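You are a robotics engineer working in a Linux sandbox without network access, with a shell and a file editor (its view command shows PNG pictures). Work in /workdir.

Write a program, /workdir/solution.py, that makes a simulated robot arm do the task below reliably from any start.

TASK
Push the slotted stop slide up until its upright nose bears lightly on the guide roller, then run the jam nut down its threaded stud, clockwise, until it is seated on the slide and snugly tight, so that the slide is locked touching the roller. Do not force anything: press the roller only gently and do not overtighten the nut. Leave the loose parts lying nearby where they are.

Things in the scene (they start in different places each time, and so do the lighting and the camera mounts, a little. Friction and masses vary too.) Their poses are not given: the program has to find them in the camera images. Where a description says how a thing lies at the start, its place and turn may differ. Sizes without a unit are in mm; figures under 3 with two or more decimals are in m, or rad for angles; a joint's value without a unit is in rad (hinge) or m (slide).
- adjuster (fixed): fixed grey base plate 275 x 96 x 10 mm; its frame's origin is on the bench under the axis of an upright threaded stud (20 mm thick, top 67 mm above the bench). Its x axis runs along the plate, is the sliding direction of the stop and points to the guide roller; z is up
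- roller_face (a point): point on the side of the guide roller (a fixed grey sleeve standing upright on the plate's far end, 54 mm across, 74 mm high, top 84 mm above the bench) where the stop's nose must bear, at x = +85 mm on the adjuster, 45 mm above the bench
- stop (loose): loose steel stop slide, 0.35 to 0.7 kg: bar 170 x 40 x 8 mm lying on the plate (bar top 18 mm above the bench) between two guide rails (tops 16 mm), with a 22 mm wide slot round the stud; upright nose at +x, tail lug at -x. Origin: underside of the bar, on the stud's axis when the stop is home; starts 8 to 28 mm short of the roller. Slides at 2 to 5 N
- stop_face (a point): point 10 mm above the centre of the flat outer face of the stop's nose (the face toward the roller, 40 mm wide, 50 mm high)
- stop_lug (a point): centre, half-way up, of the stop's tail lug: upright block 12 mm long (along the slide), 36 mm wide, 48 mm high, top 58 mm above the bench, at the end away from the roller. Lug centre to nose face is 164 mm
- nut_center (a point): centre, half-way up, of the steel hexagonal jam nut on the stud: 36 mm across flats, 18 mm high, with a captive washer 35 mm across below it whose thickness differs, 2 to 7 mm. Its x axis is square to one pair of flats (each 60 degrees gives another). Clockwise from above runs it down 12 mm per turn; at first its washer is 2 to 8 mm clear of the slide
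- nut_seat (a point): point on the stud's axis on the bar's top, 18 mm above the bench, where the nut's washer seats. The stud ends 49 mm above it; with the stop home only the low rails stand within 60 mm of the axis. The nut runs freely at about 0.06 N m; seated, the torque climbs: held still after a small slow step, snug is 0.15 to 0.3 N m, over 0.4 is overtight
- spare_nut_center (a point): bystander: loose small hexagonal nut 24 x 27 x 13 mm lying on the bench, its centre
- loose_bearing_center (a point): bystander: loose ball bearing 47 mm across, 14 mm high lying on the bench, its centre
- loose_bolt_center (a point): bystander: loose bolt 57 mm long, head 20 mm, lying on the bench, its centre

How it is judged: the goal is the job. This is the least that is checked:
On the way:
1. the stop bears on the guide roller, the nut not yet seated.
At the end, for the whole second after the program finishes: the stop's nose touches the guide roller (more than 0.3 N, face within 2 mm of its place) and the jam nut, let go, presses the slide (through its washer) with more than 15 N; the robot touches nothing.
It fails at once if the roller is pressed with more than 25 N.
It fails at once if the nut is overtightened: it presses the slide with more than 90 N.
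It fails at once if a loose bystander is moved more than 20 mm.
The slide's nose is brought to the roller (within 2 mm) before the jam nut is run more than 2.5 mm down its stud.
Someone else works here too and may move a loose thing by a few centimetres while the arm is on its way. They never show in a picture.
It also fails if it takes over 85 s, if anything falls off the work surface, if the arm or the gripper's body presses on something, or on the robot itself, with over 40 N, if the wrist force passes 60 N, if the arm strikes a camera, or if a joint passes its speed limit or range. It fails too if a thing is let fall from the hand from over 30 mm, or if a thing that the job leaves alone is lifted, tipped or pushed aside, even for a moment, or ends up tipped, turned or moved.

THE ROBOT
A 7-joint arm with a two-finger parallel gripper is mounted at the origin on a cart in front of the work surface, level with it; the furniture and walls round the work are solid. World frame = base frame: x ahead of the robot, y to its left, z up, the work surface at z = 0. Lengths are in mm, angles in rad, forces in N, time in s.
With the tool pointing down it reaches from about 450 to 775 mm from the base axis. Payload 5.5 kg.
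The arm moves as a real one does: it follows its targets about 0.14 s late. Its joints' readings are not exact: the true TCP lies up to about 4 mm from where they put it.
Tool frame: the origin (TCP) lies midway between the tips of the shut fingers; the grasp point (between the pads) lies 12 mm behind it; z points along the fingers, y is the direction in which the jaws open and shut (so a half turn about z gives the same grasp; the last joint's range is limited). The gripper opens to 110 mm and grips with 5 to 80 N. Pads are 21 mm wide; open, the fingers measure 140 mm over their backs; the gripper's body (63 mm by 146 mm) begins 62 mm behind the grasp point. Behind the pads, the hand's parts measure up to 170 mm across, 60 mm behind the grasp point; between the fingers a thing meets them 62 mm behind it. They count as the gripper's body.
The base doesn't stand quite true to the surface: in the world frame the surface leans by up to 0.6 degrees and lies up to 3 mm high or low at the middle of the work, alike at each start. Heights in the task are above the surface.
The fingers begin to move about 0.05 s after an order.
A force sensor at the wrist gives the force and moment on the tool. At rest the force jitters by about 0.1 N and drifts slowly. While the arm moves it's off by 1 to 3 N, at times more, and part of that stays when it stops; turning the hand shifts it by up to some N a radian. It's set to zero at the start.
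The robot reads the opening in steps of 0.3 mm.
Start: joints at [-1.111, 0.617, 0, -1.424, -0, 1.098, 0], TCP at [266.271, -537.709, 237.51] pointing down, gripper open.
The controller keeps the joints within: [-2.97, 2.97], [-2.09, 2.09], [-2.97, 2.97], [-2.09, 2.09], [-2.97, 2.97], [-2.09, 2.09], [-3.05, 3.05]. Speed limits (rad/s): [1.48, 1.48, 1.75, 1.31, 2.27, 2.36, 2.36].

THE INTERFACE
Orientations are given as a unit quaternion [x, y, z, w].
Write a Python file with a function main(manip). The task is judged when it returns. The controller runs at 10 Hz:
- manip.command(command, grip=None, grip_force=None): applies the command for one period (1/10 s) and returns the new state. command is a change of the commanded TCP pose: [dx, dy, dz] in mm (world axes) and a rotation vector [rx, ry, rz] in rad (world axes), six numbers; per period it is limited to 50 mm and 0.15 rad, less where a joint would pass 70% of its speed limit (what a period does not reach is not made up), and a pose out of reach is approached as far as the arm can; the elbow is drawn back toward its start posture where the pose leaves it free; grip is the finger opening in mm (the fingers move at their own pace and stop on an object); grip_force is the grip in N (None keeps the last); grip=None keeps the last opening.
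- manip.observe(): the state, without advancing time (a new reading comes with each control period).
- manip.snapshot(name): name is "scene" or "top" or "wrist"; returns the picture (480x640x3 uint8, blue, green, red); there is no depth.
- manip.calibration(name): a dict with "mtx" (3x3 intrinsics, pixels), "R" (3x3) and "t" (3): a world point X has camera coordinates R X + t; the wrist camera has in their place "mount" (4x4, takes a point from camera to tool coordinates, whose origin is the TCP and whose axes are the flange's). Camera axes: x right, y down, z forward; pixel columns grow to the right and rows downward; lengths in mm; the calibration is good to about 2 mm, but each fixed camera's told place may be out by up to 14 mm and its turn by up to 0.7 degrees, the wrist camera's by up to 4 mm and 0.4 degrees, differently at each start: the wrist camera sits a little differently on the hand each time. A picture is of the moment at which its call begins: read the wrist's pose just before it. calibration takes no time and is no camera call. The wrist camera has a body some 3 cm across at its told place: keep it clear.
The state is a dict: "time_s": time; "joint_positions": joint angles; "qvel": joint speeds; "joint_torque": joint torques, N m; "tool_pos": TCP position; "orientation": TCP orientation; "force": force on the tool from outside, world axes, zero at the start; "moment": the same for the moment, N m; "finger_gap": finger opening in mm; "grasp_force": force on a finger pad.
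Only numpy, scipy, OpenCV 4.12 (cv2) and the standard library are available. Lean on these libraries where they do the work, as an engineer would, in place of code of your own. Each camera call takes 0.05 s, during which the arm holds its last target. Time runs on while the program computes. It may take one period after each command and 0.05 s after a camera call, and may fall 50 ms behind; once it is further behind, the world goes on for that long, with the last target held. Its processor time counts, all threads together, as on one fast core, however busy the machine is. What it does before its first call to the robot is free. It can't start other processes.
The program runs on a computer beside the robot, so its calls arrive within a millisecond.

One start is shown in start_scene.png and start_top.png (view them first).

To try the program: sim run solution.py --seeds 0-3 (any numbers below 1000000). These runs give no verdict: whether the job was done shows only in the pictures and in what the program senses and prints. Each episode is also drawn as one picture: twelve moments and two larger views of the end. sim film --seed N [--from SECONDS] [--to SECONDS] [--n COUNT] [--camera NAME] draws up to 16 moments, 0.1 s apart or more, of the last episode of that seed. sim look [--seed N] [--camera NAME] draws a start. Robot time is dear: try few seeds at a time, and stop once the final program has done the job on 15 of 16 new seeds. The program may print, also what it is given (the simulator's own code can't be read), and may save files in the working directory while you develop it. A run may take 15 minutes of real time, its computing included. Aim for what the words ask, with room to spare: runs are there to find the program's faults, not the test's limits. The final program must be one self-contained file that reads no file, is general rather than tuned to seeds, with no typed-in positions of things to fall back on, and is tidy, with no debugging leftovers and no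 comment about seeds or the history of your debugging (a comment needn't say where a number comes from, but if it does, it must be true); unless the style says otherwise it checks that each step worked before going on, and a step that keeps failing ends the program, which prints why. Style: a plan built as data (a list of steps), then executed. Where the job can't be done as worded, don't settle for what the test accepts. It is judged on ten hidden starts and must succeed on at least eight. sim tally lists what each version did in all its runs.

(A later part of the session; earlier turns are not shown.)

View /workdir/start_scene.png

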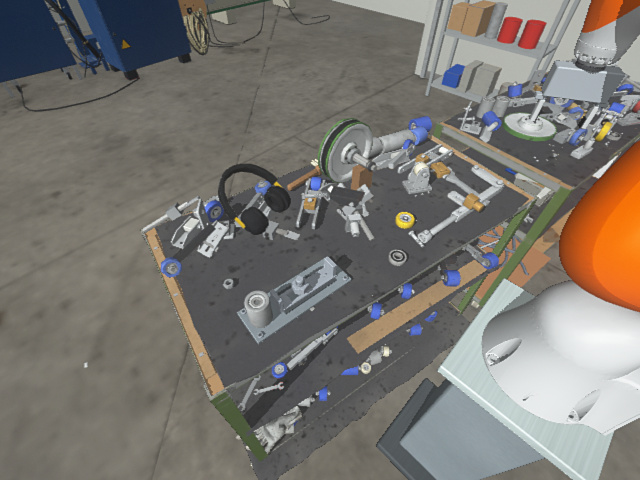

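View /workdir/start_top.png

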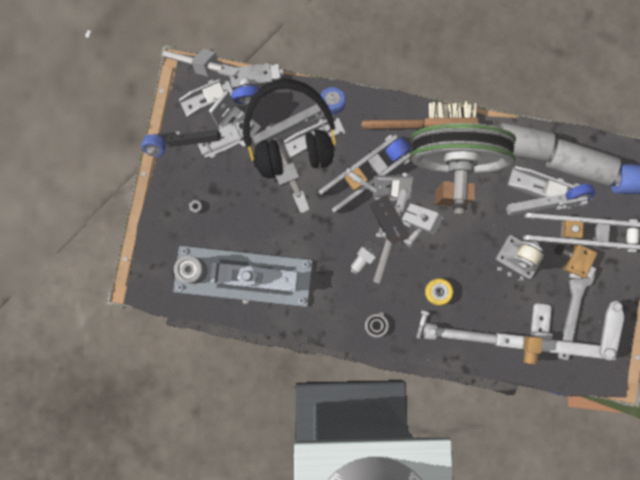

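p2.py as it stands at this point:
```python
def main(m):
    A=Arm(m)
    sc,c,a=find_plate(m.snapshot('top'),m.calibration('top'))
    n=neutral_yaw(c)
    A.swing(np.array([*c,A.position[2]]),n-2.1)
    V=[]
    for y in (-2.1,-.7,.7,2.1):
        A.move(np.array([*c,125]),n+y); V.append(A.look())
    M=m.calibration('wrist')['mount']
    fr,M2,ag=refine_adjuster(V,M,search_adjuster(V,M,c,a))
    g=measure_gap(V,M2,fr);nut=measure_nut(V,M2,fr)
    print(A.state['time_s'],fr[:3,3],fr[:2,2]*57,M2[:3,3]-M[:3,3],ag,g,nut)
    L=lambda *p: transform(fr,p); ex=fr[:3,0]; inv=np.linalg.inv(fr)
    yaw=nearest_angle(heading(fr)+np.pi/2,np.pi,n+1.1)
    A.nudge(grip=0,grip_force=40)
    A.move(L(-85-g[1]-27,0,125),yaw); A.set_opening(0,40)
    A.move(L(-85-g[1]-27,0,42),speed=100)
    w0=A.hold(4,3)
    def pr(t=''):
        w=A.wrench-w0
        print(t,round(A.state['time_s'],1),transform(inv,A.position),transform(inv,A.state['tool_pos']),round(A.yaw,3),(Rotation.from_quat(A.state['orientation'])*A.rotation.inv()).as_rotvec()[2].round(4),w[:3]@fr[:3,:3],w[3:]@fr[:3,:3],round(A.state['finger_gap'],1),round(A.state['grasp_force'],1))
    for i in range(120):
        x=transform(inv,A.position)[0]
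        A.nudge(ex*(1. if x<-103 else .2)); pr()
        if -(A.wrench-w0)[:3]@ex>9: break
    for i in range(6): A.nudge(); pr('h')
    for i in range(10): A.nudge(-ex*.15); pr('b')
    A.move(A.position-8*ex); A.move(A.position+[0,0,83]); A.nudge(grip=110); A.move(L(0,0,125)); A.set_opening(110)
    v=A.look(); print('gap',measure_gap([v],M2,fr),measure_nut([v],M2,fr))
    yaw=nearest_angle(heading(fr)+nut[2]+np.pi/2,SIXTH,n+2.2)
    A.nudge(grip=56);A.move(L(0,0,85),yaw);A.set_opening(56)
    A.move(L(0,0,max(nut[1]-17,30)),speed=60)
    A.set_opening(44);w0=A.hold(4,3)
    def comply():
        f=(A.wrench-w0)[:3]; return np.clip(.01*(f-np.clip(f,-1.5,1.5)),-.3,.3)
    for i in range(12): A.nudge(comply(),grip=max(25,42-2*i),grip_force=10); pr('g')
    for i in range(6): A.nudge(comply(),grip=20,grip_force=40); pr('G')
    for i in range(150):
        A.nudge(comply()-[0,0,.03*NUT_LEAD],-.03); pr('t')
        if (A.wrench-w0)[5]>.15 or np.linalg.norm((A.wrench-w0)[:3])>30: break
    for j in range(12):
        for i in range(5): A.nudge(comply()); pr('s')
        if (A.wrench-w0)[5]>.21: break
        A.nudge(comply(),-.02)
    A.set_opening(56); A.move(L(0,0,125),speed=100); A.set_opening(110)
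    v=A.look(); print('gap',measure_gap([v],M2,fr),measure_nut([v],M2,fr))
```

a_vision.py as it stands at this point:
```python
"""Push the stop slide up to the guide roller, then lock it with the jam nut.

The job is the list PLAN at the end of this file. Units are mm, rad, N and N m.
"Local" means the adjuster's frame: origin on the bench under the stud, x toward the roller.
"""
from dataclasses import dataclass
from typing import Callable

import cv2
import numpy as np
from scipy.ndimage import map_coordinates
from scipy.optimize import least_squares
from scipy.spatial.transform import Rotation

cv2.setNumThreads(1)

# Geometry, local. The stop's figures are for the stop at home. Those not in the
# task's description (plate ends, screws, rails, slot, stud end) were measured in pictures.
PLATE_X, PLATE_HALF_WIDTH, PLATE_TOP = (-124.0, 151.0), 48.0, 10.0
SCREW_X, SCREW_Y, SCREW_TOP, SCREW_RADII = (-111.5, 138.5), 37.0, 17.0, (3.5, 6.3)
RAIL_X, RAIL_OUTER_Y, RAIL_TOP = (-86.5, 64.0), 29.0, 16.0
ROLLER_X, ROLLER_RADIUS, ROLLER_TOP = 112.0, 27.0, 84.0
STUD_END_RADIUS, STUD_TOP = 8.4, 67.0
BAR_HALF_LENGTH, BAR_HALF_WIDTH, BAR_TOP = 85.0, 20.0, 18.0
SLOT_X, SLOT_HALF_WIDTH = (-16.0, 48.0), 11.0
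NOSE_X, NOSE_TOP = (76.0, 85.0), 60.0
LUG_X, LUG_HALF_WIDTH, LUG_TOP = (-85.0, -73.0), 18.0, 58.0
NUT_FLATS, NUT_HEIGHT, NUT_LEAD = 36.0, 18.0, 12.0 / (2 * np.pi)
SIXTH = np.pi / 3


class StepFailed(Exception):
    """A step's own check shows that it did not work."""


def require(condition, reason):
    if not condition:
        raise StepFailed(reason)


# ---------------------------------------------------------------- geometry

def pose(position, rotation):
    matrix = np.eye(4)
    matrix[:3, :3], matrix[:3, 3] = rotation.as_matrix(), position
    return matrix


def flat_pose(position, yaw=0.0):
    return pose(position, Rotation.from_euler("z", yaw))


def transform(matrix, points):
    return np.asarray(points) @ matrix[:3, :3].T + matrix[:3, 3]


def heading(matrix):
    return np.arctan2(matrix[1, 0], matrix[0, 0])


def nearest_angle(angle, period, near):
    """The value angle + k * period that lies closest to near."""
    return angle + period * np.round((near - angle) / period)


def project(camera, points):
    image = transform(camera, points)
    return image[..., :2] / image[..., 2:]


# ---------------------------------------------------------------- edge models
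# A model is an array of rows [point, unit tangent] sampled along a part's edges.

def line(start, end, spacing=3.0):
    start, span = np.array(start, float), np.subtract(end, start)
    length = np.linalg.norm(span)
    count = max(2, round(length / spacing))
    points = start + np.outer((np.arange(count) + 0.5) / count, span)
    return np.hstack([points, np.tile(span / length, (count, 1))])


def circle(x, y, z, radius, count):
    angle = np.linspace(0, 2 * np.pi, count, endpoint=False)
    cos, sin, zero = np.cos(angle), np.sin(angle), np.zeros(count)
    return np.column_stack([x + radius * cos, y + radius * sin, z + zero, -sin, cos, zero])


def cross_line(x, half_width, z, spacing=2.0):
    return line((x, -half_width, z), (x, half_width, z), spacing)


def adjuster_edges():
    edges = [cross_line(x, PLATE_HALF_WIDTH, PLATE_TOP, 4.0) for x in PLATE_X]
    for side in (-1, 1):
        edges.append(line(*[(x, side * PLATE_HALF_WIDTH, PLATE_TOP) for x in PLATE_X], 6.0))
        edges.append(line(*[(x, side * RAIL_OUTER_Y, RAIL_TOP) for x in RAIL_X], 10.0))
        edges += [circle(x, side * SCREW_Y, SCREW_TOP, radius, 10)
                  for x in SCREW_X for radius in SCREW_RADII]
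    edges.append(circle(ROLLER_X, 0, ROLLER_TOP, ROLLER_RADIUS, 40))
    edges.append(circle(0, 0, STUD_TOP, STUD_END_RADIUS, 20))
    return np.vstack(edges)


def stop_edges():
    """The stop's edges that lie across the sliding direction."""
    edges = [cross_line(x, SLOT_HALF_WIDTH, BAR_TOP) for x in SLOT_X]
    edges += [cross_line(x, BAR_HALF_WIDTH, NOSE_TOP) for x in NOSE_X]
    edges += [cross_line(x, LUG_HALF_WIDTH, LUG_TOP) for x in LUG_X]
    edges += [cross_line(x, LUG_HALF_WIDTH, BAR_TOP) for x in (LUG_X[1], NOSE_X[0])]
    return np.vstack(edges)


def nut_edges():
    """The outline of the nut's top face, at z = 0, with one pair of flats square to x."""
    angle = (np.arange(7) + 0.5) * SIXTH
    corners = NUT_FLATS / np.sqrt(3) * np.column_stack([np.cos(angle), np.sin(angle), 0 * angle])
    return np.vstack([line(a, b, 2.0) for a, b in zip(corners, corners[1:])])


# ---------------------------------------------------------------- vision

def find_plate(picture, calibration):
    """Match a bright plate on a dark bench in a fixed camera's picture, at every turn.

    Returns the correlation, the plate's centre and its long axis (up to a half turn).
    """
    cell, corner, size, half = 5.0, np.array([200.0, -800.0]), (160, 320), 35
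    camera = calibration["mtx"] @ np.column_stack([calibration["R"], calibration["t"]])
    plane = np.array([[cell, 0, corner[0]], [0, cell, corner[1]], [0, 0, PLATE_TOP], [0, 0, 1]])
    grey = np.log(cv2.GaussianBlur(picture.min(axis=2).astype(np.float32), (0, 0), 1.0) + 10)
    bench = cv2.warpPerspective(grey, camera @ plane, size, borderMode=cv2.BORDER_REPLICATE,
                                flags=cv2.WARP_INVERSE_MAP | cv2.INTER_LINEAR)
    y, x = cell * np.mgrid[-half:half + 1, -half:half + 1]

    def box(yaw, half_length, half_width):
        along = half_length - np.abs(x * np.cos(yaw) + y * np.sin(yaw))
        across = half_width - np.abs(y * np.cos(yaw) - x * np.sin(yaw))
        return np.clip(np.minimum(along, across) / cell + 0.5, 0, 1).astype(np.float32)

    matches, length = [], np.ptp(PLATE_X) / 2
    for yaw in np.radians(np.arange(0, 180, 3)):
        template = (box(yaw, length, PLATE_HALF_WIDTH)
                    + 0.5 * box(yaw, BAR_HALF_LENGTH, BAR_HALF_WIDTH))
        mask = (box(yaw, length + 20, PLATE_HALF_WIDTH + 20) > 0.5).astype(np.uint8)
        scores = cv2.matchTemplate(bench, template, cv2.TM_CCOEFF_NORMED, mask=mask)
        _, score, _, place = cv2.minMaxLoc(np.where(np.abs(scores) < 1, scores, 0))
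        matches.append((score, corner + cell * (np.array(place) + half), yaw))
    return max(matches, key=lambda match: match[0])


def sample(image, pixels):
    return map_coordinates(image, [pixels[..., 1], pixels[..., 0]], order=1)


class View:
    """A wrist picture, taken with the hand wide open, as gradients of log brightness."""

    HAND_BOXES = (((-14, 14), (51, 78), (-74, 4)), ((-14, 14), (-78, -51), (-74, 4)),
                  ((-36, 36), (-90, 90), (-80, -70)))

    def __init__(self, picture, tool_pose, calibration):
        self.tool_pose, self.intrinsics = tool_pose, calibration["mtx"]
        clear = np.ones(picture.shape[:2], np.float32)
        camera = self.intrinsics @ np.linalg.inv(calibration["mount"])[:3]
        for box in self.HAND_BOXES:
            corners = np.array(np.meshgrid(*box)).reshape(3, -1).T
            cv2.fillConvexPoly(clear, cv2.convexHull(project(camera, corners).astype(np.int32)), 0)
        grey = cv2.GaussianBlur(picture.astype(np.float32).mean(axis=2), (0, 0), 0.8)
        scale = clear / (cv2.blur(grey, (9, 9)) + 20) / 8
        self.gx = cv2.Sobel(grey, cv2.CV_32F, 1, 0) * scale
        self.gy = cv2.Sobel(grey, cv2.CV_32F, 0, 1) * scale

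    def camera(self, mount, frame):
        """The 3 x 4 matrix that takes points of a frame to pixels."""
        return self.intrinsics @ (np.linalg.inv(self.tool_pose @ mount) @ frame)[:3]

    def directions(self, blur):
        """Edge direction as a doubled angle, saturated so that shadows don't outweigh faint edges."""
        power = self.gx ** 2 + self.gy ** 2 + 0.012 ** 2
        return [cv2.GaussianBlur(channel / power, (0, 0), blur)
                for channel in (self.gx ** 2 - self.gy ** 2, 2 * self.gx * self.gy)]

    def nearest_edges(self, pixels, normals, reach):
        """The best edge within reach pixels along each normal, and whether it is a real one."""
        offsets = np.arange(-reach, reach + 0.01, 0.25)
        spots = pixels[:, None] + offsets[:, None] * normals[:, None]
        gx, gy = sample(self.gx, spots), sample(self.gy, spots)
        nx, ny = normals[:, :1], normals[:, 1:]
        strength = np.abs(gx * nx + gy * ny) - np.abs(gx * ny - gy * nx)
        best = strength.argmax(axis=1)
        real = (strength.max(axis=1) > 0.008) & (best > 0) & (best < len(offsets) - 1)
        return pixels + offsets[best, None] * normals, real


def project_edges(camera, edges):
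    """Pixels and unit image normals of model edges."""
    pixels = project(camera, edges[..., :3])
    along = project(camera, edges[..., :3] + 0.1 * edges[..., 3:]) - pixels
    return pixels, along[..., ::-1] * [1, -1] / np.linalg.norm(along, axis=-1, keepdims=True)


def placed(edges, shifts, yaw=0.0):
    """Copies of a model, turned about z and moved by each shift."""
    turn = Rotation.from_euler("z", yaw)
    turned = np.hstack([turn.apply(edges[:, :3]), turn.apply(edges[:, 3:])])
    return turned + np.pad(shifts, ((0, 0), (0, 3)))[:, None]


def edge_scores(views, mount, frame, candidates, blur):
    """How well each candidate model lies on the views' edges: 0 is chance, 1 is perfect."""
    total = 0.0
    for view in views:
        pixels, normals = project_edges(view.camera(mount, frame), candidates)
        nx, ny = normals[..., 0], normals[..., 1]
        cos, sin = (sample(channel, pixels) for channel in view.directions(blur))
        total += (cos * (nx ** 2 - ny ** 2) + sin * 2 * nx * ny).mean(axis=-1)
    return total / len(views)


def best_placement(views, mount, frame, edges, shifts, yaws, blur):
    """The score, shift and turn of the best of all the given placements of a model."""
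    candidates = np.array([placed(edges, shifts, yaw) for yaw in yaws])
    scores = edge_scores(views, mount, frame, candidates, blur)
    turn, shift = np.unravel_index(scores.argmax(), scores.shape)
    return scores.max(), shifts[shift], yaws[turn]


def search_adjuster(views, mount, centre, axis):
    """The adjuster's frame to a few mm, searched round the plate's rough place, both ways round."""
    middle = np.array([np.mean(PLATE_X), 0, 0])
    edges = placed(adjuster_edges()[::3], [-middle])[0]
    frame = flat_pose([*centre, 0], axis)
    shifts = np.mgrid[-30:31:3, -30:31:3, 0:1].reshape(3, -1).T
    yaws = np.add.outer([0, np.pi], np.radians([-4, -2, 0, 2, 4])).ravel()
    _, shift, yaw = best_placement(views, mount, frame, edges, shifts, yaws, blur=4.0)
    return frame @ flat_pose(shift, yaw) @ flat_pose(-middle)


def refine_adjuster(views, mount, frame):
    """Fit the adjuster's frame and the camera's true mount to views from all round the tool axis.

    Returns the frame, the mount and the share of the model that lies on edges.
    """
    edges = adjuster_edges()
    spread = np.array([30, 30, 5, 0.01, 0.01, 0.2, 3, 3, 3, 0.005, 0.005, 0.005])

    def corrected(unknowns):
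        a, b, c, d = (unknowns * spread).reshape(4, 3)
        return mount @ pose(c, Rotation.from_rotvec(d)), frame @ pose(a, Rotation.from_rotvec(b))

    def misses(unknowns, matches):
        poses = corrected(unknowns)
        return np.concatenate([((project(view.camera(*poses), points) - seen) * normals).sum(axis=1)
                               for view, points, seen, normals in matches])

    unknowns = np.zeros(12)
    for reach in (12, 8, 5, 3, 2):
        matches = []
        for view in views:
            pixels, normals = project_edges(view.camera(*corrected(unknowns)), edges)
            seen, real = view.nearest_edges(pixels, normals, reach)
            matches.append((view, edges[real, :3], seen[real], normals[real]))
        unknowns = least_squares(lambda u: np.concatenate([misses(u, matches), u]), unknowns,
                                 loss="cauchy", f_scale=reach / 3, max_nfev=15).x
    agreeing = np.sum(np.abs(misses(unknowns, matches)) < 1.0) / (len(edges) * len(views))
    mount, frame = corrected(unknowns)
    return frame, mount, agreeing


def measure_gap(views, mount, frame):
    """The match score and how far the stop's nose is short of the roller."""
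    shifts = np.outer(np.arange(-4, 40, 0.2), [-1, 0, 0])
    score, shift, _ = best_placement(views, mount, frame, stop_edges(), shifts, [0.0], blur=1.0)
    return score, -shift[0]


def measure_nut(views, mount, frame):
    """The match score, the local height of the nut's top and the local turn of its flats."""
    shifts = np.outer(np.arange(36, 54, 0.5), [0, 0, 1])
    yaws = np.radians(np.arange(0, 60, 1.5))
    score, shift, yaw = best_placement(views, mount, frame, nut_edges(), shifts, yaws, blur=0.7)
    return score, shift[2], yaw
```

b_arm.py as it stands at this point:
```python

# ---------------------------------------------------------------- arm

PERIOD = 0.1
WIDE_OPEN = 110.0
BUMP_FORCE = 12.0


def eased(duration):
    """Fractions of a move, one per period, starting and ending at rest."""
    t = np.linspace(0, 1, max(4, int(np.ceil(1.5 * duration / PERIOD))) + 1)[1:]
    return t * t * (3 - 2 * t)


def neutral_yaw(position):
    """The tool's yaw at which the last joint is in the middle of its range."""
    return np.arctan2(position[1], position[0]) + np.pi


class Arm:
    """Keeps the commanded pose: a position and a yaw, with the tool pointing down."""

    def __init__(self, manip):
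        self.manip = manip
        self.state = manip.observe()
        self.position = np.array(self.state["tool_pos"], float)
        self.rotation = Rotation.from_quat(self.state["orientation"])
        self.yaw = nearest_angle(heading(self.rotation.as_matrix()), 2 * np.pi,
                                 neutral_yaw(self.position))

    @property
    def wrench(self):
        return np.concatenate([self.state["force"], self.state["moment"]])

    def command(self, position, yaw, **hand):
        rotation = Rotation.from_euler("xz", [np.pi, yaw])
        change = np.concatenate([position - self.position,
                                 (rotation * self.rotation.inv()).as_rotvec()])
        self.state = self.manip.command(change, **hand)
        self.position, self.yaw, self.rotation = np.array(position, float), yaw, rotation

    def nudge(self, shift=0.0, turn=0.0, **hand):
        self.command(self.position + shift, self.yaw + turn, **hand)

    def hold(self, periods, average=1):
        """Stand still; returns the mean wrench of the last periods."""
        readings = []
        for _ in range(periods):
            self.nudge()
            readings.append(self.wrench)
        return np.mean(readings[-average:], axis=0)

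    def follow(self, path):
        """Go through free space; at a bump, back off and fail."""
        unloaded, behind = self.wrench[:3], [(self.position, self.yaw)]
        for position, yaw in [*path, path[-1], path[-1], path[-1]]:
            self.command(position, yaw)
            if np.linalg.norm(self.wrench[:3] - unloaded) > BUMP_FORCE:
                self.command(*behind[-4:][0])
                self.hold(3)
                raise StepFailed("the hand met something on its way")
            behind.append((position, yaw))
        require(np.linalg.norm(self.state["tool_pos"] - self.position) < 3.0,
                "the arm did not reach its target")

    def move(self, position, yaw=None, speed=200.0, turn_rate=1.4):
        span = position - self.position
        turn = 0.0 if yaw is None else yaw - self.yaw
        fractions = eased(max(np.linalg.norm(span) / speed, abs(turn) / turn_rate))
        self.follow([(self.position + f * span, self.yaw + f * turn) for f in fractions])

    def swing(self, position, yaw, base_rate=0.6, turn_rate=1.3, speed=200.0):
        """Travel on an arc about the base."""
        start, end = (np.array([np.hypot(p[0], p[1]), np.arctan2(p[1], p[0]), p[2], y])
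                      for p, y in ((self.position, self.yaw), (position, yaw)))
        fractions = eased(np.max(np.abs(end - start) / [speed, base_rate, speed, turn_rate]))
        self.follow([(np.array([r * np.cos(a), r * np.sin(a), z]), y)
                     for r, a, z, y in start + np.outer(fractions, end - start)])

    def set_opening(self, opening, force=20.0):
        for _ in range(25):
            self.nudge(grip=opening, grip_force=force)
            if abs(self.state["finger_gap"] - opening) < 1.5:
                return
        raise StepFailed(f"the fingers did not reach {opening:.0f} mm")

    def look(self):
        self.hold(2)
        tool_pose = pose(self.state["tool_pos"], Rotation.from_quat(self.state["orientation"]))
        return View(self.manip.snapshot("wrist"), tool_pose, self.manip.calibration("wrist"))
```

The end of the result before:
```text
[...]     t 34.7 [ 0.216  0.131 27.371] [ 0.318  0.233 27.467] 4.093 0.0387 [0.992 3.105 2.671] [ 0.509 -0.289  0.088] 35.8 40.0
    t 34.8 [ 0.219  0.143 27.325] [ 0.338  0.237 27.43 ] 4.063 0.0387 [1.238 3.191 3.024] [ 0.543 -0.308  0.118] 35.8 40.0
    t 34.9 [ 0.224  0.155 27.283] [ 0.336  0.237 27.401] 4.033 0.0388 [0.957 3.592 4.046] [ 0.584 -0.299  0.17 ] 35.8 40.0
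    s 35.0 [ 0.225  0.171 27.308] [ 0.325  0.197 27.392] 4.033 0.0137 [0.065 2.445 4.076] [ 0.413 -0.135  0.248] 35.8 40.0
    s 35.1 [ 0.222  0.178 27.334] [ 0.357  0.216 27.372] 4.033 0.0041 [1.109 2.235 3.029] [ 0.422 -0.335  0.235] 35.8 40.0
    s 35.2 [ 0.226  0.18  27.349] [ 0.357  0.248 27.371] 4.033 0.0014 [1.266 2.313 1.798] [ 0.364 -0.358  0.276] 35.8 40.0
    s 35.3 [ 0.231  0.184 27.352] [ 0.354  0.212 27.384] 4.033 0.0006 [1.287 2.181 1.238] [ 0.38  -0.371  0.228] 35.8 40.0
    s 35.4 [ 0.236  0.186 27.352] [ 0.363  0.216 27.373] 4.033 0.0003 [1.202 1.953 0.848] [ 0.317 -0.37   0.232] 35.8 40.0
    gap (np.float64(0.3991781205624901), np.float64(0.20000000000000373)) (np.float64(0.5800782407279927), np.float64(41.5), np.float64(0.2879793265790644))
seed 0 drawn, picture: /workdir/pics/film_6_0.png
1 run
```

```bash
cd /workdir; python3 - <<'E'
s=open('p2.py').read()
a=s.index("    def pr(");b=s.index("    A.move(A.position-8*ex)")
new='''    R=[]
    def pr(t=''):
        w=A.wrench-w0
        R.append((t,A.state['time_s'],*transform(inv,A.position),*transform(inv,A.state['tool_pos']),*(w[:3]@fr[:3,:3]),w[5],A.yaw))
        _pk.dump(R,open('d/exp.pkl','wb')) if t=='end' else None
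    def zc(): return np.array([0,0,np.clip(.015*(A.wrench-w0)[2],-.2,.2)])
    F=lambda: -(A.wrench-w0)[:3]@ex
    for i in range(200):
        x=transform(inv,A.position)[0]
        A.nudge(ex*(1. if x<-102.3 else .04)+zc()); pr('p')
        if F()>11: break
    for i in range(8): A.nudge(zc()); pr('h')
    while F()>1.5: A.nudge(-ex*.04+zc()); pr('b')
    P=A.position.copy(); Y=A.yaw
    def probe(t):
        nonlocal w0
        A.move(P-.6*ex); w0=A.hold(10,8)
        for i in range(6): A.nudge(.1*ex); pr(t)
        for i in range(15): A.nudge(); pr(t)
    probe('1'); A.move(P-.6*ex); A.hold(50); probe('2')
'''
s=s[:a]+new+s[b:]
s=s[:s.rindex("    A.set_opening(56); A.move(L(0,0,125)")]+'''    A.set_opening(56); A.move(L(0,0,100),speed=100); A.nudge(grip=0,grip_force=40)
    A.move(P-8*ex+[0,0,60],Y); A.move(P-8*ex); A.hold(20); probe('3'); pr('end')
'''
s=s.replace(">.15 or",">.12 or")
open('p3.py','w').write(s)
E
cat a_vision.py b_arm.py p3.py dbg.py > r.py; sim run r.py --seeds 1; python3 -c "import matplotlib; print(1)"; python3 - <<'E'
import pickle,numpy as np
np.set_printoptions(precision=3,suppress=True,linewidth=200)
R=pickle.load(open('/workdir/d/exp.pkl','rb'))
for r in R:
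    if r[0] in 'phb': print(r[0],np.array(r[1:])[[0,1,3,4,7,9]])
for t in '123':
    a=np.array([r[1:] for r in R if r[0]==t]); print(t,a[-10:].mean(0),a[:,7])
print(np.array([r[1:] for r in R if r[0] in 'ts'])[-35:,7:])
E
```

```text
seed 1: ran (71.8 s, 0.9 s of it while the program computed)
  peaks (forces smoothed over 0.04 s; joint_speed as a share of its limit): {'wrist_N': 12.03, 'joint_speed': 0.54}
  printed:
    key 128538
    12.1917 [553.709 188.823  -2.715] [-0.06   0.162] [ 0.22  -2.402 -0.628] 0.5040322580645161 (np.float64(0.5039323293998019), np.float64(24.800000000000026)) (np.float64(0.6574522859846615), np.float64(46.5), np.float64(0.6806784082777885))
    gap (np.float64(0.7036511333295329), np.float64(-0.3999999999999968)) (np.float64(0.5923090146272141), np.float64(46.0), np.float64(0.6806784082777885))
seed 1 drawn, picture: /workdir/pics/film_7_1.png
1 run
p [  16.65  -135.8     41.999 -136.669   -0.145    0.088]
p [  16.75  -134.8     42.001 -136.001   -0.023    0.225]
p [  16.85  -133.8     42.004 -135.06     0.076   -0.254]
p [  16.95  -132.8     42.    -134.111   -0.128   -0.02 ]
p [  17.05  -131.8     42.    -133.105   -0.003   -0.051]
p [  17.15  -130.8     41.999 -132.108    0.301   -0.136]
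p [  17.25  -129.8     41.997 -131.1      0.131   -0.301]
p [  17.35  -128.8     41.992 -130.1      0.024   -0.611]
p [  17.45  -127.8     41.983 -129.1      0.186    0.033]
p [  17.55  -126.8     41.984 -128.104    0.128   -0.328]
p [  17.65  -125.8     41.979 -127.101   -0.096   -0.323]
p [  17.75  -124.8     41.974 -126.108    0.157   -0.118]
p [  17.85  -123.8     41.972 -125.096    0.294   -0.006]
p [  17.95  -122.8     41.972 -124.425   -5.244    2.515]
p [  18.05  -121.8     42.01  -123.456   -4.954    2.389]
p [  18.15  -120.8     42.046 -122.438   -4.558    1.459]
p [  18.25  -119.8     42.068 -121.421   -4.176    0.945]
p [  18.35  -118.8     42.083 -120.402   -3.81     0.653]
p [  18.45  -117.8     42.092 -119.365   -3.721    0.335]
p [  18.55  -116.8     42.098 -118.373   -3.764    0.426]
p [  18.65  -115.8     42.104 -117.382   -3.801    0.412]
p [  18.75  -114.8     42.111 -116.386   -4.116    0.816]
p [  18.85  -113.8     42.123 -115.402   -3.846    0.849]
p [  18.95  -112.8     42.136 -114.393   -4.069    0.478]
p [  19.05  -111.8     42.143 -113.399   -3.922    0.519]
p [  19.15  -110.8     42.151 -112.382   -4.343    0.433]
p [  19.25  -109.8     42.158 -111.395   -4.254    1.183]
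p [  19.35  -108.8     42.176 -110.395   -3.994    0.72 ]
p [  19.45  -107.8     42.187 -109.421   -4.31     0.736]
p [  19.55  -106.8     42.198 -108.396   -3.988    0.484]
p [  19.65  -105.801   42.205 -107.392   -4.036    0.652]
p [  19.75  -104.801   42.215 -106.395   -4.309    0.682]
p [  19.85  -103.801   42.226 -105.383   -4.172    0.643]
p [  19.95  -102.801   42.235 -104.391   -4.027    0.685]
p [  20.05  -101.801   42.246 -103.395   -4.09     0.656]
p [  20.15  -101.761   42.256 -102.517   -3.747    0.467]
p [  20.25  -101.721   42.263 -102.172   -3.729    0.231]
p [  20.35  -101.681   42.267 -102.034   -3.681    0.071]
p [  20.45  -101.641   42.268 -101.978   -3.449   -0.243]
p [  20.55  -101.601   42.264 -101.924   -3.63    -0.178]
p [  20.65  -101.561   42.262 -101.893   -3.732    0.08 ]
p [  20.75  -101.521   42.263 -101.894   -3.917    0.241]
p [  20.85  -101.481   42.267 -101.832   -3.896    0.272]
p [  20.95  -101.441   42.271 -101.795   -3.957    0.121]
p [  21.05  -101.401   42.273 -101.754   -3.719    0.084]
p [  21.15  -101.361   42.274 -101.711   -3.719   -0.168]
p [  21.25  -101.321   42.272 -101.65    -3.668   -0.041]
p [  21.35  -101.281   42.272 -101.627   -3.716    0.14 ]
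p [  21.45  -101.241   42.274 -101.599   -3.769    0.209]
p [  21.55  -101.201   42.277 -101.543   -3.573    0.264]
p [  21.65  -101.161   42.281 -101.509   -3.565    0.043]
p [  21.75  -101.121   42.282 -101.456   -3.585    0.086]
p [  21.85  -101.081   42.283 -101.388   -3.598    0.135]
p [  21.95  -101.041   42.286 -101.382   -3.576    0.034]
p [  22.05  -101.001   42.286 -101.327   -3.674   -0.052]
p [  22.15  -100.961   42.286 -101.303   -3.587    0.093]
p [  22.25  -100.921   42.287 -101.264   -3.526    0.09 ]
p [  22.35  -100.881   42.289 -101.218   -3.648    0.159]
p [  22.45  -100.841   42.291 -101.154   -3.62     0.003]
p [  22.55  -100.801   42.291 -101.164   -3.564    0.046]
p [  22.65  -100.761   42.292 -101.085   -3.622   -0.159]
p [  22.75  -100.721   42.29  -101.073   -3.55    -0.   ]
p [  22.85  -100.681   42.29  -101.015   -3.696   -0.033]
p [  22.95  -100.641   42.29  -100.96    -3.485    0.275]
p [  23.05  -100.601   42.294 -100.947   -3.465    0.062]
p [  23.15  -100.561   42.295 -100.912   -3.589    0.232]
p [  23.25  -100.521   42.299 -100.842   -3.594    0.198]
p [  23.35  -100.481   42.302 -100.803   -3.458   -0.019]
p [  23.45  -100.441   42.302 -100.767   -3.215   -0.123]
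p [  23.55  -100.401   42.3   -100.727   -3.304    0.083]
p [  23.65  -100.361   42.301 -100.69    -3.485   -0.015]
p [  23.75  -100.321   42.301 -100.643   -3.317   -0.056]
p [  23.85  -100.281   42.3   -100.629   -3.503    0.029]
p [  23.95  -100.241   42.301 -100.583   -3.228    0.187]
p [  24.05  -100.201   42.304 -100.542   -3.462   -0.029]
p [  24.15  -100.161   42.304 -100.488   -3.416   -0.111]
p [  24.25  -100.121   42.302 -100.443   -3.368    0.125]
p [  24.35  -100.081   42.304 -100.413   -3.5      0.263]
p [  24.45  -100.041   42.308 -100.383   -3.394    0.026]
p [  24.55  -100.001   42.309 -100.331   -3.24    -0.28 ]
p [  24.65   -99.961   42.305 -100.278   -3.23    -0.086]
p [  24.75   -99.921   42.303 -100.28    -3.328   -0.043]
p [  24.85   -99.881   42.303 -100.204   -3.541    0.208]
p [  24.95   -99.841   42.306 -100.176   -3.46     0.109]
p [  25.05   -99.801   42.308 -100.145   -3.475    0.012]
p [  25.15   -99.761   42.308 -100.107   -3.477    0.085]
p [  25.25   -99.721   42.31  -100.035   -3.334    0.054]
p [ 25.35  -99.681  42.311 -99.994  -3.537  -0.048]
p [ 25.45  -99.641  42.31  -99.964  -3.397   0.025]
p [ 25.55  -99.601  42.31  -99.964  -3.639  -0.147]
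p [ 25.65  -99.561  42.308 -99.934  -3.936   0.313]
p [ 25.75  -99.521  42.313 -99.924  -4.306   0.403]
p [ 25.85  -99.481  42.319 -99.932  -4.576   0.457]
p [ 25.95  -99.441  42.327 -99.904  -4.982   0.773]
p [ 26.05  -99.401  42.338 -99.878  -5.425   0.398]
p [ 26.15  -99.361  42.344 -99.86   -5.748   0.218]
p [ 26.25  -99.321  42.348 -99.861  -6.189   0.196]
p [ 26.35  -99.281  42.351 -99.848  -6.721   0.444]
p [ 26.45  -99.241  42.358 -99.84   -7.148   0.44 ]
p [ 26.55  -99.201  42.365 -99.828  -7.526   0.491]
p [ 26.65  -99.161  42.373 -99.86   -7.863   0.526]
p [ 26.75  -99.121  42.381 -99.817  -8.198   0.222]
p [ 26.85  -99.081  42.384 -99.808  -8.564   0.384]
p [ 26.95  -99.041  42.391 -99.793  -8.962   0.372]
p [ 27.05  -99.001  42.396 -99.756  -9.395   0.567]
p [ 27.15  -98.961  42.405 -99.761  -9.922   0.326]
p [ 27.25  -98.921  42.411 -99.78  -10.208   0.353]
p [ 27.35  -98.881  42.416 -99.768 -10.634   0.509]
p [ 27.45  -98.841  42.424 -99.771 -10.909   0.047]
p [ 27.55  -98.801  42.425 -99.757 -11.49    0.338]
h [ 27.65  -98.801  42.431 -99.769 -11.809   0.133]
h [ 27.75  -98.801  42.433 -99.726 -11.824   0.188]
h [ 27.85  -98.801  42.437 -99.727 -11.779   0.108]
h [ 27.95  -98.801  42.439 -99.732 -11.947  -0.098]
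h [ 28.05  -98.801  42.438 -99.758 -11.831   0.016]
h [ 28.15  -98.801  42.438 -99.739 -11.764   0.064]
h [ 28.25  -98.801  42.44  -99.736 -12.009  -0.077]
h [ 28.35  -98.801  42.439 -99.735 -11.873   0.007]
b [ 28.45  -98.841  42.44  -99.741 -11.704  -0.134]
b [ 28.55  -98.881  42.438 -99.767 -11.533  -0.354]
b [ 28.65  -98.921  42.433 -99.757 -11.062  -0.533]
b [ 28.75  -98.961  42.426 -99.767 -10.661  -0.591]
b [ 28.85  -99.001  42.417 -99.803 -10.327  -0.687]
b [ 28.95  -99.041  42.407 -99.788  -9.945  -0.523]
b [ 29.05  -99.081  42.4   -99.812  -9.81   -0.515]
b [ 29.15  -99.121  42.393 -99.836  -9.314  -0.515]
b [ 29.25  -99.161  42.385 -99.822  -8.972  -0.321]
b [ 29.35  -99.201  42.381 -99.846  -8.691  -0.415]
b [ 29.45  -99.241  42.375 -99.851  -8.077  -0.477]
b [ 29.55  -99.281  42.368 -99.873  -7.598  -0.339]
b [ 29.65  -99.321  42.363 -99.883  -7.234  -0.488]
b [ 29.75  -99.361  42.356 -99.868  -6.795  -0.374]
b [ 29.85  -99.401  42.351 -99.884  -6.382  -0.364]
b [ 29.95  -99.441  42.346 -99.9    -5.881  -0.472]
b [ 30.05  -99.481  42.339 -99.898  -5.691  -0.332]
b [ 30.15  -99.521  42.334 -99.919  -5.224  -0.253]
b [ 30.25  -99.561  42.331 -99.917  -4.758  -0.386]
b [ 30.35  -99.601  42.325 -99.924  -4.381  -0.275]
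b [ 30.45  -99.641  42.321 -99.942  -3.874  -0.593]
b [ 30.55  -99.681  42.312 -99.948  -3.457  -0.369]
b [ 30.65  -99.721  42.307 -99.965  -3.061  -0.206]
b [ 30.75  -99.761  42.304 -99.956  -2.756  -0.427]
b [ 30.85  -99.801  42.298 -99.977  -2.429  -0.46 ]
b [ 30.95  -99.841  42.291 -99.992  -1.928  -0.518]
b [ 31.05  -99.881  42.283 -99.993  -1.555  -0.547]
b [  31.15   -99.921   42.275 -100.014   -1.092   -0.404]
1 [ 34.5   -99.921  -0.     42.275 -99.973   0.003  42.282  -0.672   0.063   0.26   -0.001   6.004] [ 0.012 -0.029 -0.057 -0.092 -0.059  0.011 -0.213 -0.524 -0.579 -0.655 -0.704 -0.745 -0.583 -0.667 -0.729 -0.595 -0.64  -0.704 -0.605 -0.65  -0.8  ]
2 [ 44.    -99.921  -0.     42.275 -99.974  -0.005  42.285  -0.661   0.016   0.071  -0.012   6.004] [-0.072  0.053 -0.139 -0.121 -0.291  0.001 -0.565 -0.599 -0.549 -0.692 -0.657 -0.614 -0.633 -0.696 -0.569 -0.77  -0.727 -0.55  -0.662 -0.711 -0.682]
3 [ 70.05  -99.921  -0.     42.275 -99.959  -0.012  42.287  -0.685  -0.063   0.343  -0.002   6.004] [-0.016  0.043 -0.168 -0.076 -0.23  -0.041 -0.803 -0.68  -0.755 -0.828 -0.626 -0.807 -0.713 -0.649 -0.625 -0.685 -0.641 -0.588 -0.73  -0.801 -0.608]
[[1.445 1.551 2.039 0.051 4.647]
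 [1.65  1.78  2.144 0.052 4.617]
 [1.261 1.935 1.73  0.051 4.587]
 [1.325 1.759 1.899 0.058 4.557]
 [1.116 1.686 1.521 0.062 4.527]
 [0.919 1.816 1.757 0.036 4.497]
 [1.633 1.963 1.828 0.04  4.467]
 [1.677 2.013 2.003 0.043 4.437]
 [1.648 2.018 2.53  0.043 4.407]
 [1.362 2.092 1.991 0.043 4.377]
 [1.725 2.306 1.875 0.052 4.347]
 [1.983 2.167 1.591 0.043 4.317]
 [1.75  1.996 1.722 0.041 4.287]
 [1.358 2.237 2.102 0.029 4.257]
 [1.47  2.479 2.094 0.026 4.227]
 [1.514 2.28  1.788 0.064 4.197]
 [1.616 2.326 1.69  0.065 4.167]
 [1.727 2.039 1.695 0.044 4.137]
 [1.908 2.464 1.756 0.054 4.107]
 [1.62  2.669 1.462 0.06  4.077]
 [1.102 2.318 1.917 0.036 4.047]
 [1.768 2.639 1.47  0.049 4.017]
 [1.789 2.286 1.301 0.047 3.987]
 [1.667 2.168 1.445 0.042 3.957]
 [1.582 2.552 1.519 0.039 3.927]
 [1.644 1.98  2.018 0.057 3.897]
 [1.303 1.875 1.862 0.043 3.867]
 [1.697 2.348 1.991 0.074 3.837]
 [1.67  2.401 2.794 0.107 3.807]
 [1.119 2.902 3.398 0.175 3.777]
 [0.135 2.192 3.927 0.2   3.777]
 [1.114 1.926 2.865 0.22  3.777]
 [1.166 1.919 2.168 0.217 3.777]
 [1.402 1.652 1.757 0.248 3.777]
 [1.161 1.665 1.172 0.26  3.777]]
Traceback (most recent call last):
  File "<string>", line 1, in <module>
    import matplotlib; print(1)
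    ^^^^^^^^^^^^^^^^^
ModuleNotFoundError: No module named 'matplotlib'
```

```bash
cd /workdir; python3 - <<'E'
s=open('p3.py').read()
a=s.index("    for i in range(200):")
s=s[:a]+'''    A.move(L(-85-g[1]-17,0,42)); w0=A.hold(10,8)
    while F()<1.7: A.nudge(ex*.04+zc())
    for j in range(8):
        X=[]
        for i in range(20): A.nudge(); X.append([F(),(A.wrench-w0)[2],(A.state['tool_pos']-A.position)@ex])
        print(np.mean(X,0).round(4))
    A.move(A.position-2*ex); print((A.hold(10,8)-w0)[:3]@ex)
'''
open('p4.py','w').write(s)
E
cat a_vision.py b_arm.py p4.py dbg.py > r.py; sim run r.py --seeds 1
```

View /workdir/pics/film_6_0.png

```text
seed 1: ran (42.78 s, 1.12 s of it while the program computed)
  peaks (forces smoothed over 0.04 s; joint_speed as a share of its limit): {'wrist_N': 2.63, 'joint_speed': 0.53}
  printed:
    key 128538
    12.1917 [553.709 188.823  -2.715] [-0.06   0.162] [ 0.22  -2.402 -0.628] 0.5040322580645161 (np.float64(0.5039323293998019), np.float64(24.800000000000026)) (np.float64(0.6574522859846615), np.float64(46.5), np.float64(0.6806784082777885))
    [ 2.387  0.491 -0.186]
    [ 2.331  0.573 -0.189]
    [ 2.585  0.633 -0.194]
    [ 2.567  0.633 -0.204]
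    [ 2.617  0.695 -0.201]
    [ 2.677  0.747 -0.199]
    [ 2.66   0.795 -0.199]
    [ 2.673  0.842 -0.203]
    0.04203043308791206
seed 1 drawn, picture: /workdir/pics/film_8_1.png
1 run
```

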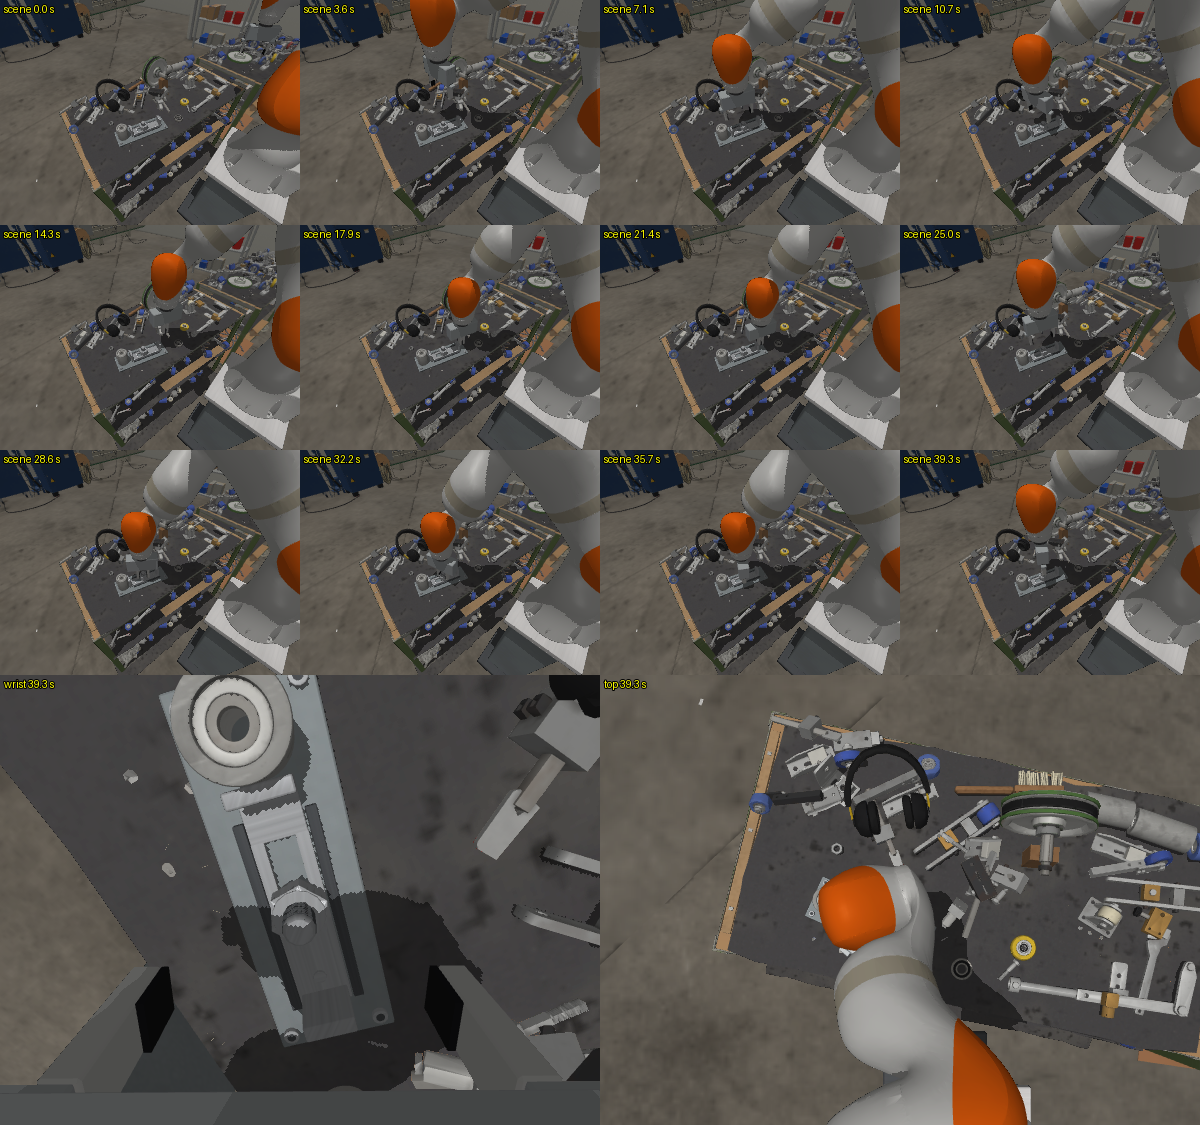

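```bash
cd /workdir; python3 - <<'E'
s=open('a_vision.py').read()
a=s.index('    """A wrist picture');b=s.index("            corners = np.array(np.meshgrid")
s=s[:a]+'''    """A wrist picture as gradients of relative brightness, with the hand masked out."""

    def __init__(self, picture, tool_pose, opening, calibration):
        self.tool_pose, self.intrinsics = tool_pose, calibration["mtx"]
        clear = np.ones(picture.shape[:2], np.float32)
        camera = self.intrinsics @ np.linalg.inv(calibration["mount"])[:3]
        fingers = [((-14, 14), side * (opening / 2 + np.array([-4, 23])), (-74, 4))
                   for side in (-1, 1)]
        body = ((-36, 36), (-90, 90), (-80, -70))
        for box in (*fingers, body):
'''+s[b:]
s=s.replace("-30:31:3, -30:31:3","-36:37:3, -36:37:3")
open('a_vision.py','w').write(s)
s=open('b_arm.py').read()
s=s.replace('''View(self.manip.snapshot("wrist"), tool_pose, self.manip.calibration("wrist"))''','''View(self.manip.snapshot("wrist"), tool_pose, self.state["finger_gap"],
                    self.manip.calibration("wrist"))''')
open('b_arm.py','w').write(s)
E
cat > c_job.py <<'E'

# ---------------------------------------------------------------- the job

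LOOK_HEIGHT = 125.0             # TCP height for pictures; the fingers clear the roller
LOOK_TURNS = (-2.1, -0.7, 0.7, 2.1)
WRIST_TRAVEL = 2.85             # either side of the neutral yaw
FINGER_THICKNESS = 15.0
PUSH_HEIGHT = 43.0
WIDEST_START_GAP = 28.0
HOME_X = LUG_X[0] - FINGER_THICKNESS    # the TCP, fingers shut, behind the lug at home
HOME_TOLERANCE = 1.5
SLIDING_FORCE = (2.0, 5.0)
ROLLER_FORCE = 5.0
NUT_OPENING, NUT_GRIP_FORCE, NUT_GRIP_DEPTH = 54.0, 40.0, 15.0
RUN_DOWN_STEP = 0.03
SEATED_TORQUE, SNUG_TORQUE, SNUG_RANGE = 0.11, 0.225, (0.15, 0.3)
COMPLIANCE = 0.015              # mm yielded per N and period


class Job:
    """The steps of the plan, and what they have found out so far."""

    def __init__(self, manip):
        self.manip, self.arm = manip, Arm(manip)
        self.plate_centre = self.plate_axis = None
        self.frame = self.mount = None
        self.nut_views, self.nut_top, self.nut_yaw = [], None, None
        self.unloaded = np.zeros(6)

    def local(self, x, z):
        return transform(self.frame, [x, 0.0, z])

    def local_x(self, position):
        return (position - self.frame[:3, 3]) @ self.frame[:3, 0]

    def tare(self):
        self.unloaded = self.arm.hold(7, average=6)

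    @property
    def load(self):
        return self.arm.wrench - self.unloaded

    def withdraw(self):
        """Let go of whatever is held and rise straight up."""
        arm = self.arm
        if arm.state["finger_gap"] > NUT_FLATS / 2:
            arm.set_opening(NUT_OPENING)
        arm.move(np.array([*arm.position[:2], max(arm.position[2], LOOK_HEIGHT)]), speed=120.0)

    # Finding things

    def find_adjuster(self):
        score, self.plate_centre, self.plate_axis = find_plate(self.manip.snapshot("top"),
                                                               self.manip.calibration("top"))
        require(score > 0.45, f"no plate in the top picture (match {score:.2f})")
        return f"match {score:.2f}"

    def go_to_adjuster(self):
        self.arm.swing(np.array([*self.plate_centre, self.arm.position[2]]),
                       neutral_yaw(self.plate_centre) + LOOK_TURNS[0])

    def look_around(self):
        self.arm.set_opening(WIDE_OPEN)
        views = []
        for turn in LOOK_TURNS:
            self.arm.move(np.array([*self.plate_centre, LOOK_HEIGHT]),
                          neutral_yaw(self.plate_centre) + turn)
            views.append(self.arm.look())
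        return views

    def survey(self):
        views, mount = self.look_around(), self.manip.calibration("wrist")["mount"]
        rough = search_adjuster(views, mount, self.plate_centre, self.plate_axis)
        self.frame, self.mount, agreeing = refine_adjuster(views, mount, rough)
        self.plate_centre, self.nut_views = self.local(np.mean(PLATE_X), 0)[:2], views
        require(agreeing > 0.33, f"the adjuster does not fit the pictures (match {agreeing:.2f})")
        return f"stud at {self.frame[:3, 3].round(1)}, match {agreeing:.2f}"

    def look_at_gap(self):
        score, gap = measure_gap([self.arm.look()], self.mount, self.frame)
        require(score > 0.15, f"the stop is not to be seen (match {score:.2f})")
        return gap

    def check_stop_home(self):
        gap = self.look_at_gap()
        require(abs(gap) < HOME_TOLERANCE, f"the nose is {gap:.1f} mm from the roller")
        return f"gap {gap:.1f} mm"

    # The stop

    def hover_over_stud(self):
        """Stand over the stud with the jaws along the slide, which shows the stop side on."""
        above = self.local(0, LOOK_HEIGHT)
        self.arm.nudge(grip=WIDE_OPEN)
        self.arm.move(above, nearest_angle(heading(self.frame) + np.pi / 2, np.pi,
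                                           neutral_yaw(above) + 1.1))
        self.arm.set_opening(WIDE_OPEN)

    def get_behind_lug(self):
        """Come down well behind the lug, and slowly past its top, in case it has been moved."""
        arm, gap = self.arm, self.look_at_gap()
        x = HOME_X - max(gap, WIDEST_START_GAP) - 6.0
        arm.nudge(grip=0.0)
        arm.move(self.local(x, LOOK_HEIGHT))
        arm.set_opening(0.0, force=40.0)
        for z, speed in ((LUG_TOP + 3, 120.0), (LUG_TOP - 3, 10.0), (PUSH_HEIGHT, 25.0)):
            arm.move(self.local(x, z), speed=speed)
        return f"the stop is {gap:.1f} mm short"

    def push_by(self, distance):
        """Advance one period and return the push, yielding up and down so the stop can't wedge."""
        forward = self.frame[:3, 0]
        self.arm.nudge(distance * forward + [0, 0, np.clip(COMPLIANCE * self.load[2], -0.2, 0.2)])
        return -self.load[:3] @ forward

    def push_stop_home(self):
        """Slide briskly most of the way, creep until the roller pushes back, then ease off."""
        arm = self.arm
        self.tare()
        pushes = [0.0]
        while self.local_x(arm.position) < HOME_X - 3 and pushes[-1] < 2 * SLIDING_FORCE[1]:
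            pushes.append(self.push_by(0.8))
        friction = np.clip(np.median(pushes[-4:]), *SLIDING_FORCE)
        pushes = [self.push_by(0.0) for _ in range(3)]
        while self.local_x(arm.position) < HOME_X + 4 and pushes[-1] < friction + ROLLER_FORCE:
            pushes.append(self.push_by(0.08 if self.local_x(arm.position) > HOME_X - 2 else 0.25))
        on_roller = np.mean([self.push_by(0.0) for _ in range(6)][3:]) - friction
        short = HOME_X - self.local_x(arm.state["tool_pos"])
        for _ in range(14):
            self.push_by(-0.1)
        arm.move(arm.position - 6 * self.frame[:3, 0], speed=20.0)
        require(abs(short) < HOME_TOLERANCE, f"the push ended {short:.1f} mm short of home")
        require(on_roller > ROLLER_FORCE / 2, "the roller did not push back")
        return f"slid at {friction:.1f} N, {on_roller:.1f} N on the roller, {short:.1f} mm from home"

    # The nut

    def find_nut(self):
        views, self.nut_views = self.nut_views or self.look_around(), []
        score, self.nut_top, self.nut_yaw = measure_nut(views, self.mount, self.frame)
        require(score > 0.2, f"the nut is not to be seen (match {score:.2f})")
        return f"top {self.nut_top:.1f} mm up, match {score:.2f}"

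    def straddle_nut(self):
        """Lower the open jaws round two flats, with the wrist wound back for the whole run down."""
        arm, above = self.arm, self.local(0, LOOK_HEIGHT)
        wound_back = neutral_yaw(above) + WRIST_TRAVEL - SIXTH / 2
        arm.nudge(grip=NUT_OPENING)
        arm.move(above, nearest_angle(heading(self.frame) + self.nut_yaw + np.pi / 2, SIXTH,
                                      wound_back))
        arm.set_opening(NUT_OPENING)
        arm.move(self.local(0, self.nut_top + 4), speed=100.0)
        arm.move(self.local(0, self.nut_top - NUT_GRIP_DEPTH), speed=25.0)

    def turn_nut(self, angle, **hand):
        """Turn clockwise for one period, following the thread and yielding to the stud.

        Returns the torque.
        """
        force = self.load[:3]
        require(np.linalg.norm(force) < 25.0, "the hand binds on the nut")
        give = np.clip(COMPLIANCE * (force - np.clip(force, -1.5, 1.5)), -0.3, 0.3)
        self.arm.nudge(give - [0, 0, NUT_LEAD * angle], -angle, **hand)
        return self.load[5]

    def check_on_flats(self):
        opening = self.arm.state["finger_gap"]
        require(abs(opening - NUT_FLATS) < 1.2, f"the jaws are {opening:.1f} mm apart, off the flats")

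    def grip_nut(self):
        self.arm.set_opening(NUT_FLATS + 8)
        self.tare()
        for opening in np.linspace(NUT_FLATS + 6, NUT_FLATS - 10, 10):
            self.turn_nut(0.0, grip=opening, grip_force=10.0)
        for _ in range(3):
            self.turn_nut(0.0, grip_force=NUT_GRIP_FORCE)
        self.check_on_flats()

    def run_nut_down(self):
        arm, start = self.arm, self.arm.yaw
        while self.turn_nut(RUN_DOWN_STEP) < SEATED_TORQUE:
            self.check_on_flats()
            require(arm.yaw > neutral_yaw(arm.position) - WRIST_TRAVEL,
                    "the wrist ran out of travel before the nut seated")
        self.turn_nut(-RUN_DOWN_STEP / 2)   # the arm lags: this stops it short of its target
        return f"seated after {NUT_LEAD * (start - arm.yaw):.1f} mm"

    def snug_nut(self):
        """Tighten in small slow steps, reading the torque with the hand held still after each."""
        step = 0.004
        for _ in range(12):
            torques = [self.turn_nut(angle) for angle in [step / 2] * 2 + [0.0] * 6]
            self.check_on_flats()
            held = np.mean(torques[-4:])
            if held > SNUG_TORQUE - 0.015 or max(torques) > SNUG_RANGE[1]:
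                break
            step = np.clip((SNUG_TORQUE - held) / 3, 0.006, 0.025)
        require(SNUG_RANGE[0] < held < SNUG_RANGE[1], f"the nut holds {held:.2f} N m, not snug")
        return f"{held:.3f} N m"


# ---------------------------------------------------------------- the plan

@dataclass(frozen=True)
class Step:
    name: str
    action: Callable
    retry_from: str     # the step at which to take up again after a failure


MAX_TRIES = 3
PLAN = [
    Step("find adjuster", Job.find_adjuster, "find adjuster"),
    Step("go to adjuster", Job.go_to_adjuster, "go to adjuster"),
    Step("survey adjuster", Job.survey, "survey adjuster"),
    Step("hover over stop", Job.hover_over_stud, "hover over stop"),
    Step("get behind lug", Job.get_behind_lug, "hover over stop"),
    Step("push stop home", Job.push_stop_home, "hover over stop"),
    Step("leave lug", Job.withdraw, "leave lug"),
    Step("hover over nut", Job.hover_over_stud, "hover over nut"),
    Step("check stop is home", Job.check_stop_home, "hover over stop"),
    Step("find nut", Job.find_nut, "find nut"),
    Step("straddle nut", Job.straddle_nut, "find nut"),
    Step("grip nut", Job.grip_nut, "find nut"),
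    Step("check stop is still home", Job.check_stop_home, "hover over stop"),
    Step("run nut down", Job.run_nut_down, "find nut"),
    Step("snug nut", Job.snug_nut, "find nut"),
    Step("let go of nut", Job.withdraw, "let go of nut"),
    Step("hover to inspect", Job.hover_over_stud, "hover to inspect"),
    Step("check stop is locked home", Job.check_stop_home, "hover to inspect"),
]


def main(manip):
    job = Job(manip)
    names = [step.name for step in PLAN]
    failures = dict.fromkeys(names, 0)
    index = 0
    while index < len(PLAN):
        step = PLAN[index]
        try:
            print(f"{step.name}: {step.action(job) or 'done'}")
            index += 1
        except StepFailed as reason:
            failures[step.name] += 1
            print(f"{step.name} failed: {reason}")
            try:
                job.withdraw()
            except StepFailed as stuck:
                print(f"Giving up: cannot withdraw, {stuck}")
                return
            if failures[step.name] == MAX_TRIES:
                print(f"Giving up: '{step.name}' failed {MAX_TRIES} times, {reason}")
                return
            index = names.index(step.retry_from)
    print("The stop is at the roller and the nut is snug.")
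E
cat > mk.sh <<'E'
cat a_vision.py b_arm.py c_job.py > solution.py; cat solution.py dbg.py > r.py
E
sh mk.sh; sim run r.py --seeds 2-5
```

```text
seed 2: ran (57.44 s, 1.09 s of it while the program computed)
  peaks (forces smoothed over 0.04 s; joint_speed as a share of its limit): {'wrist_N': 10.12, 'joint_speed': 0.51}
  printed:
    key 132587
    find adjuster: match 0.68
    go to adjuster: done
    survey adjuster: stud at [511.3 251.7  -2.8], match 0.50
    hover over stop: done
    get behind lug: the stop is 15.8 mm short
    push stop home: slid at 4.9 N, 5.7 N on the roller, -0.3 mm from home
    leave lug: done
    hover over nut: done
    check stop is home: gap -0.2 mm
    find nut: top 46.5 mm up, match 0.67
    straddle nut: done
    grip nut: done
    check stop is still home: gap -1.0 mm
    run nut down: seated after 4.4 mm
    snug nut: 0.234 N m
    let go of nut: done
    hover to inspect: done
    check stop is locked home: gap 0.0 mm
    The stop is at the roller and the nut is snug.
seed 3: ran (54.69 s, 0.94 s of it while the program computed)
  peaks (forces smoothed over 0.04 s; joint_speed as a share of its limit): {'wrist_N': 9.19, 'joint_speed': 0.51}
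  printed:
    key 113117
    find adjuster: match 0.80
    go to adjuster: done
    survey adjuster: stud at [506.6 320.1  -0.7], match 0.47
    hover over stop: done
    get behind lug: the stop is 27.2 mm short
    push stop home: slid at 3.3 N, 5.9 N on the roller, -0.4 mm from home
    leave lug: done
    hover over nut: done
    check stop is home: gap -0.4 mm
    find nut: top 45.5 mm up, match 0.54
    straddle nut: done
    grip nut: done
    check stop is still home: gap -0.8 mm
    run nut down: seated after 2.7 mm
    snug nut: 0.222 N m
    let go of nut: done
    hover to inspect: done
    check stop is locked home: gap -0.4 mm
    The stop is at the roller and the nut is snug.
seed 4: ran (57.99 s, 1.14 s of it while the program computed)
  peaks (forces smoothed over 0.04 s; joint_speed as a share of its limit): {'wrist_N': 10.25, 'joint_speed': 0.53}
  printed:
    key 127859
    find adjuster: match 0.79
    go to adjuster: done
    survey adjuster: stud at [504.8 280.4  -5.7], match 0.49
    hover over stop: done
    get behind lug: the stop is 20.6 mm short
    push stop home: slid at 3.7 N, 6.5 N on the roller, -0.1 mm from home
    leave lug: done
    hover over nut: done
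    check stop is home: gap -0.2 mm
    find nut: top 45.0 mm up, match 0.61
    straddle nut: done
    grip nut: done
    check stop is still home: gap -0.8 mm
    run nut down: seated after 4.1 mm
    snug nut: 0.235 N m
    let go of nut: done
    hover to inspect: done
    check stop is locked home: gap -0.2 mm
    The stop is at the roller and the nut is snug.
seed 5: ran (61.19 s, 0.94 s of it while the program computed)
  peaks (forces smoothed over 0.04 s; joint_speed as a share of its limit): {'wrist_N': 10.38, 'joint_speed': 0.51}
  printed:
    key 123770
    find adjuster: match 0.87
    go to adjuster: done
    survey adjuster: stud at [534.9 189.4  -4.1], match 0.48
    hover over stop: done
    get behind lug: the stop is 10.0 mm short
    push stop home: slid at 3.2 N, 7.0 N on the roller, -0.1 mm from home
    leave lug: done
    hover over nut: done
    check stop is home: gap -0.4 mm
    find nut: top 45.5 mm up, match 0.74
    straddle nut: done
    grip nut: done
    check stop is still home: gap -1.0 mm
    run nut down: seated after 5.4 mm
    snug nut: 0.217 N m
    let go of nut: done
    hover to inspect: done
    check stop is locked home: gap -0.4 mm
    The stop is at the roller and the nut is snug.
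seed 2 drawn, picture: /workdir/pics/film_12_2.png
seed 3 drawn, picture: /workdir/pics/film_12_3.png
seed 4 drawn, picture: /workdir/pics/film_12_4.png
seed 5 drawn, picture: /workdir/pics/film_12_5.png
4 run
```

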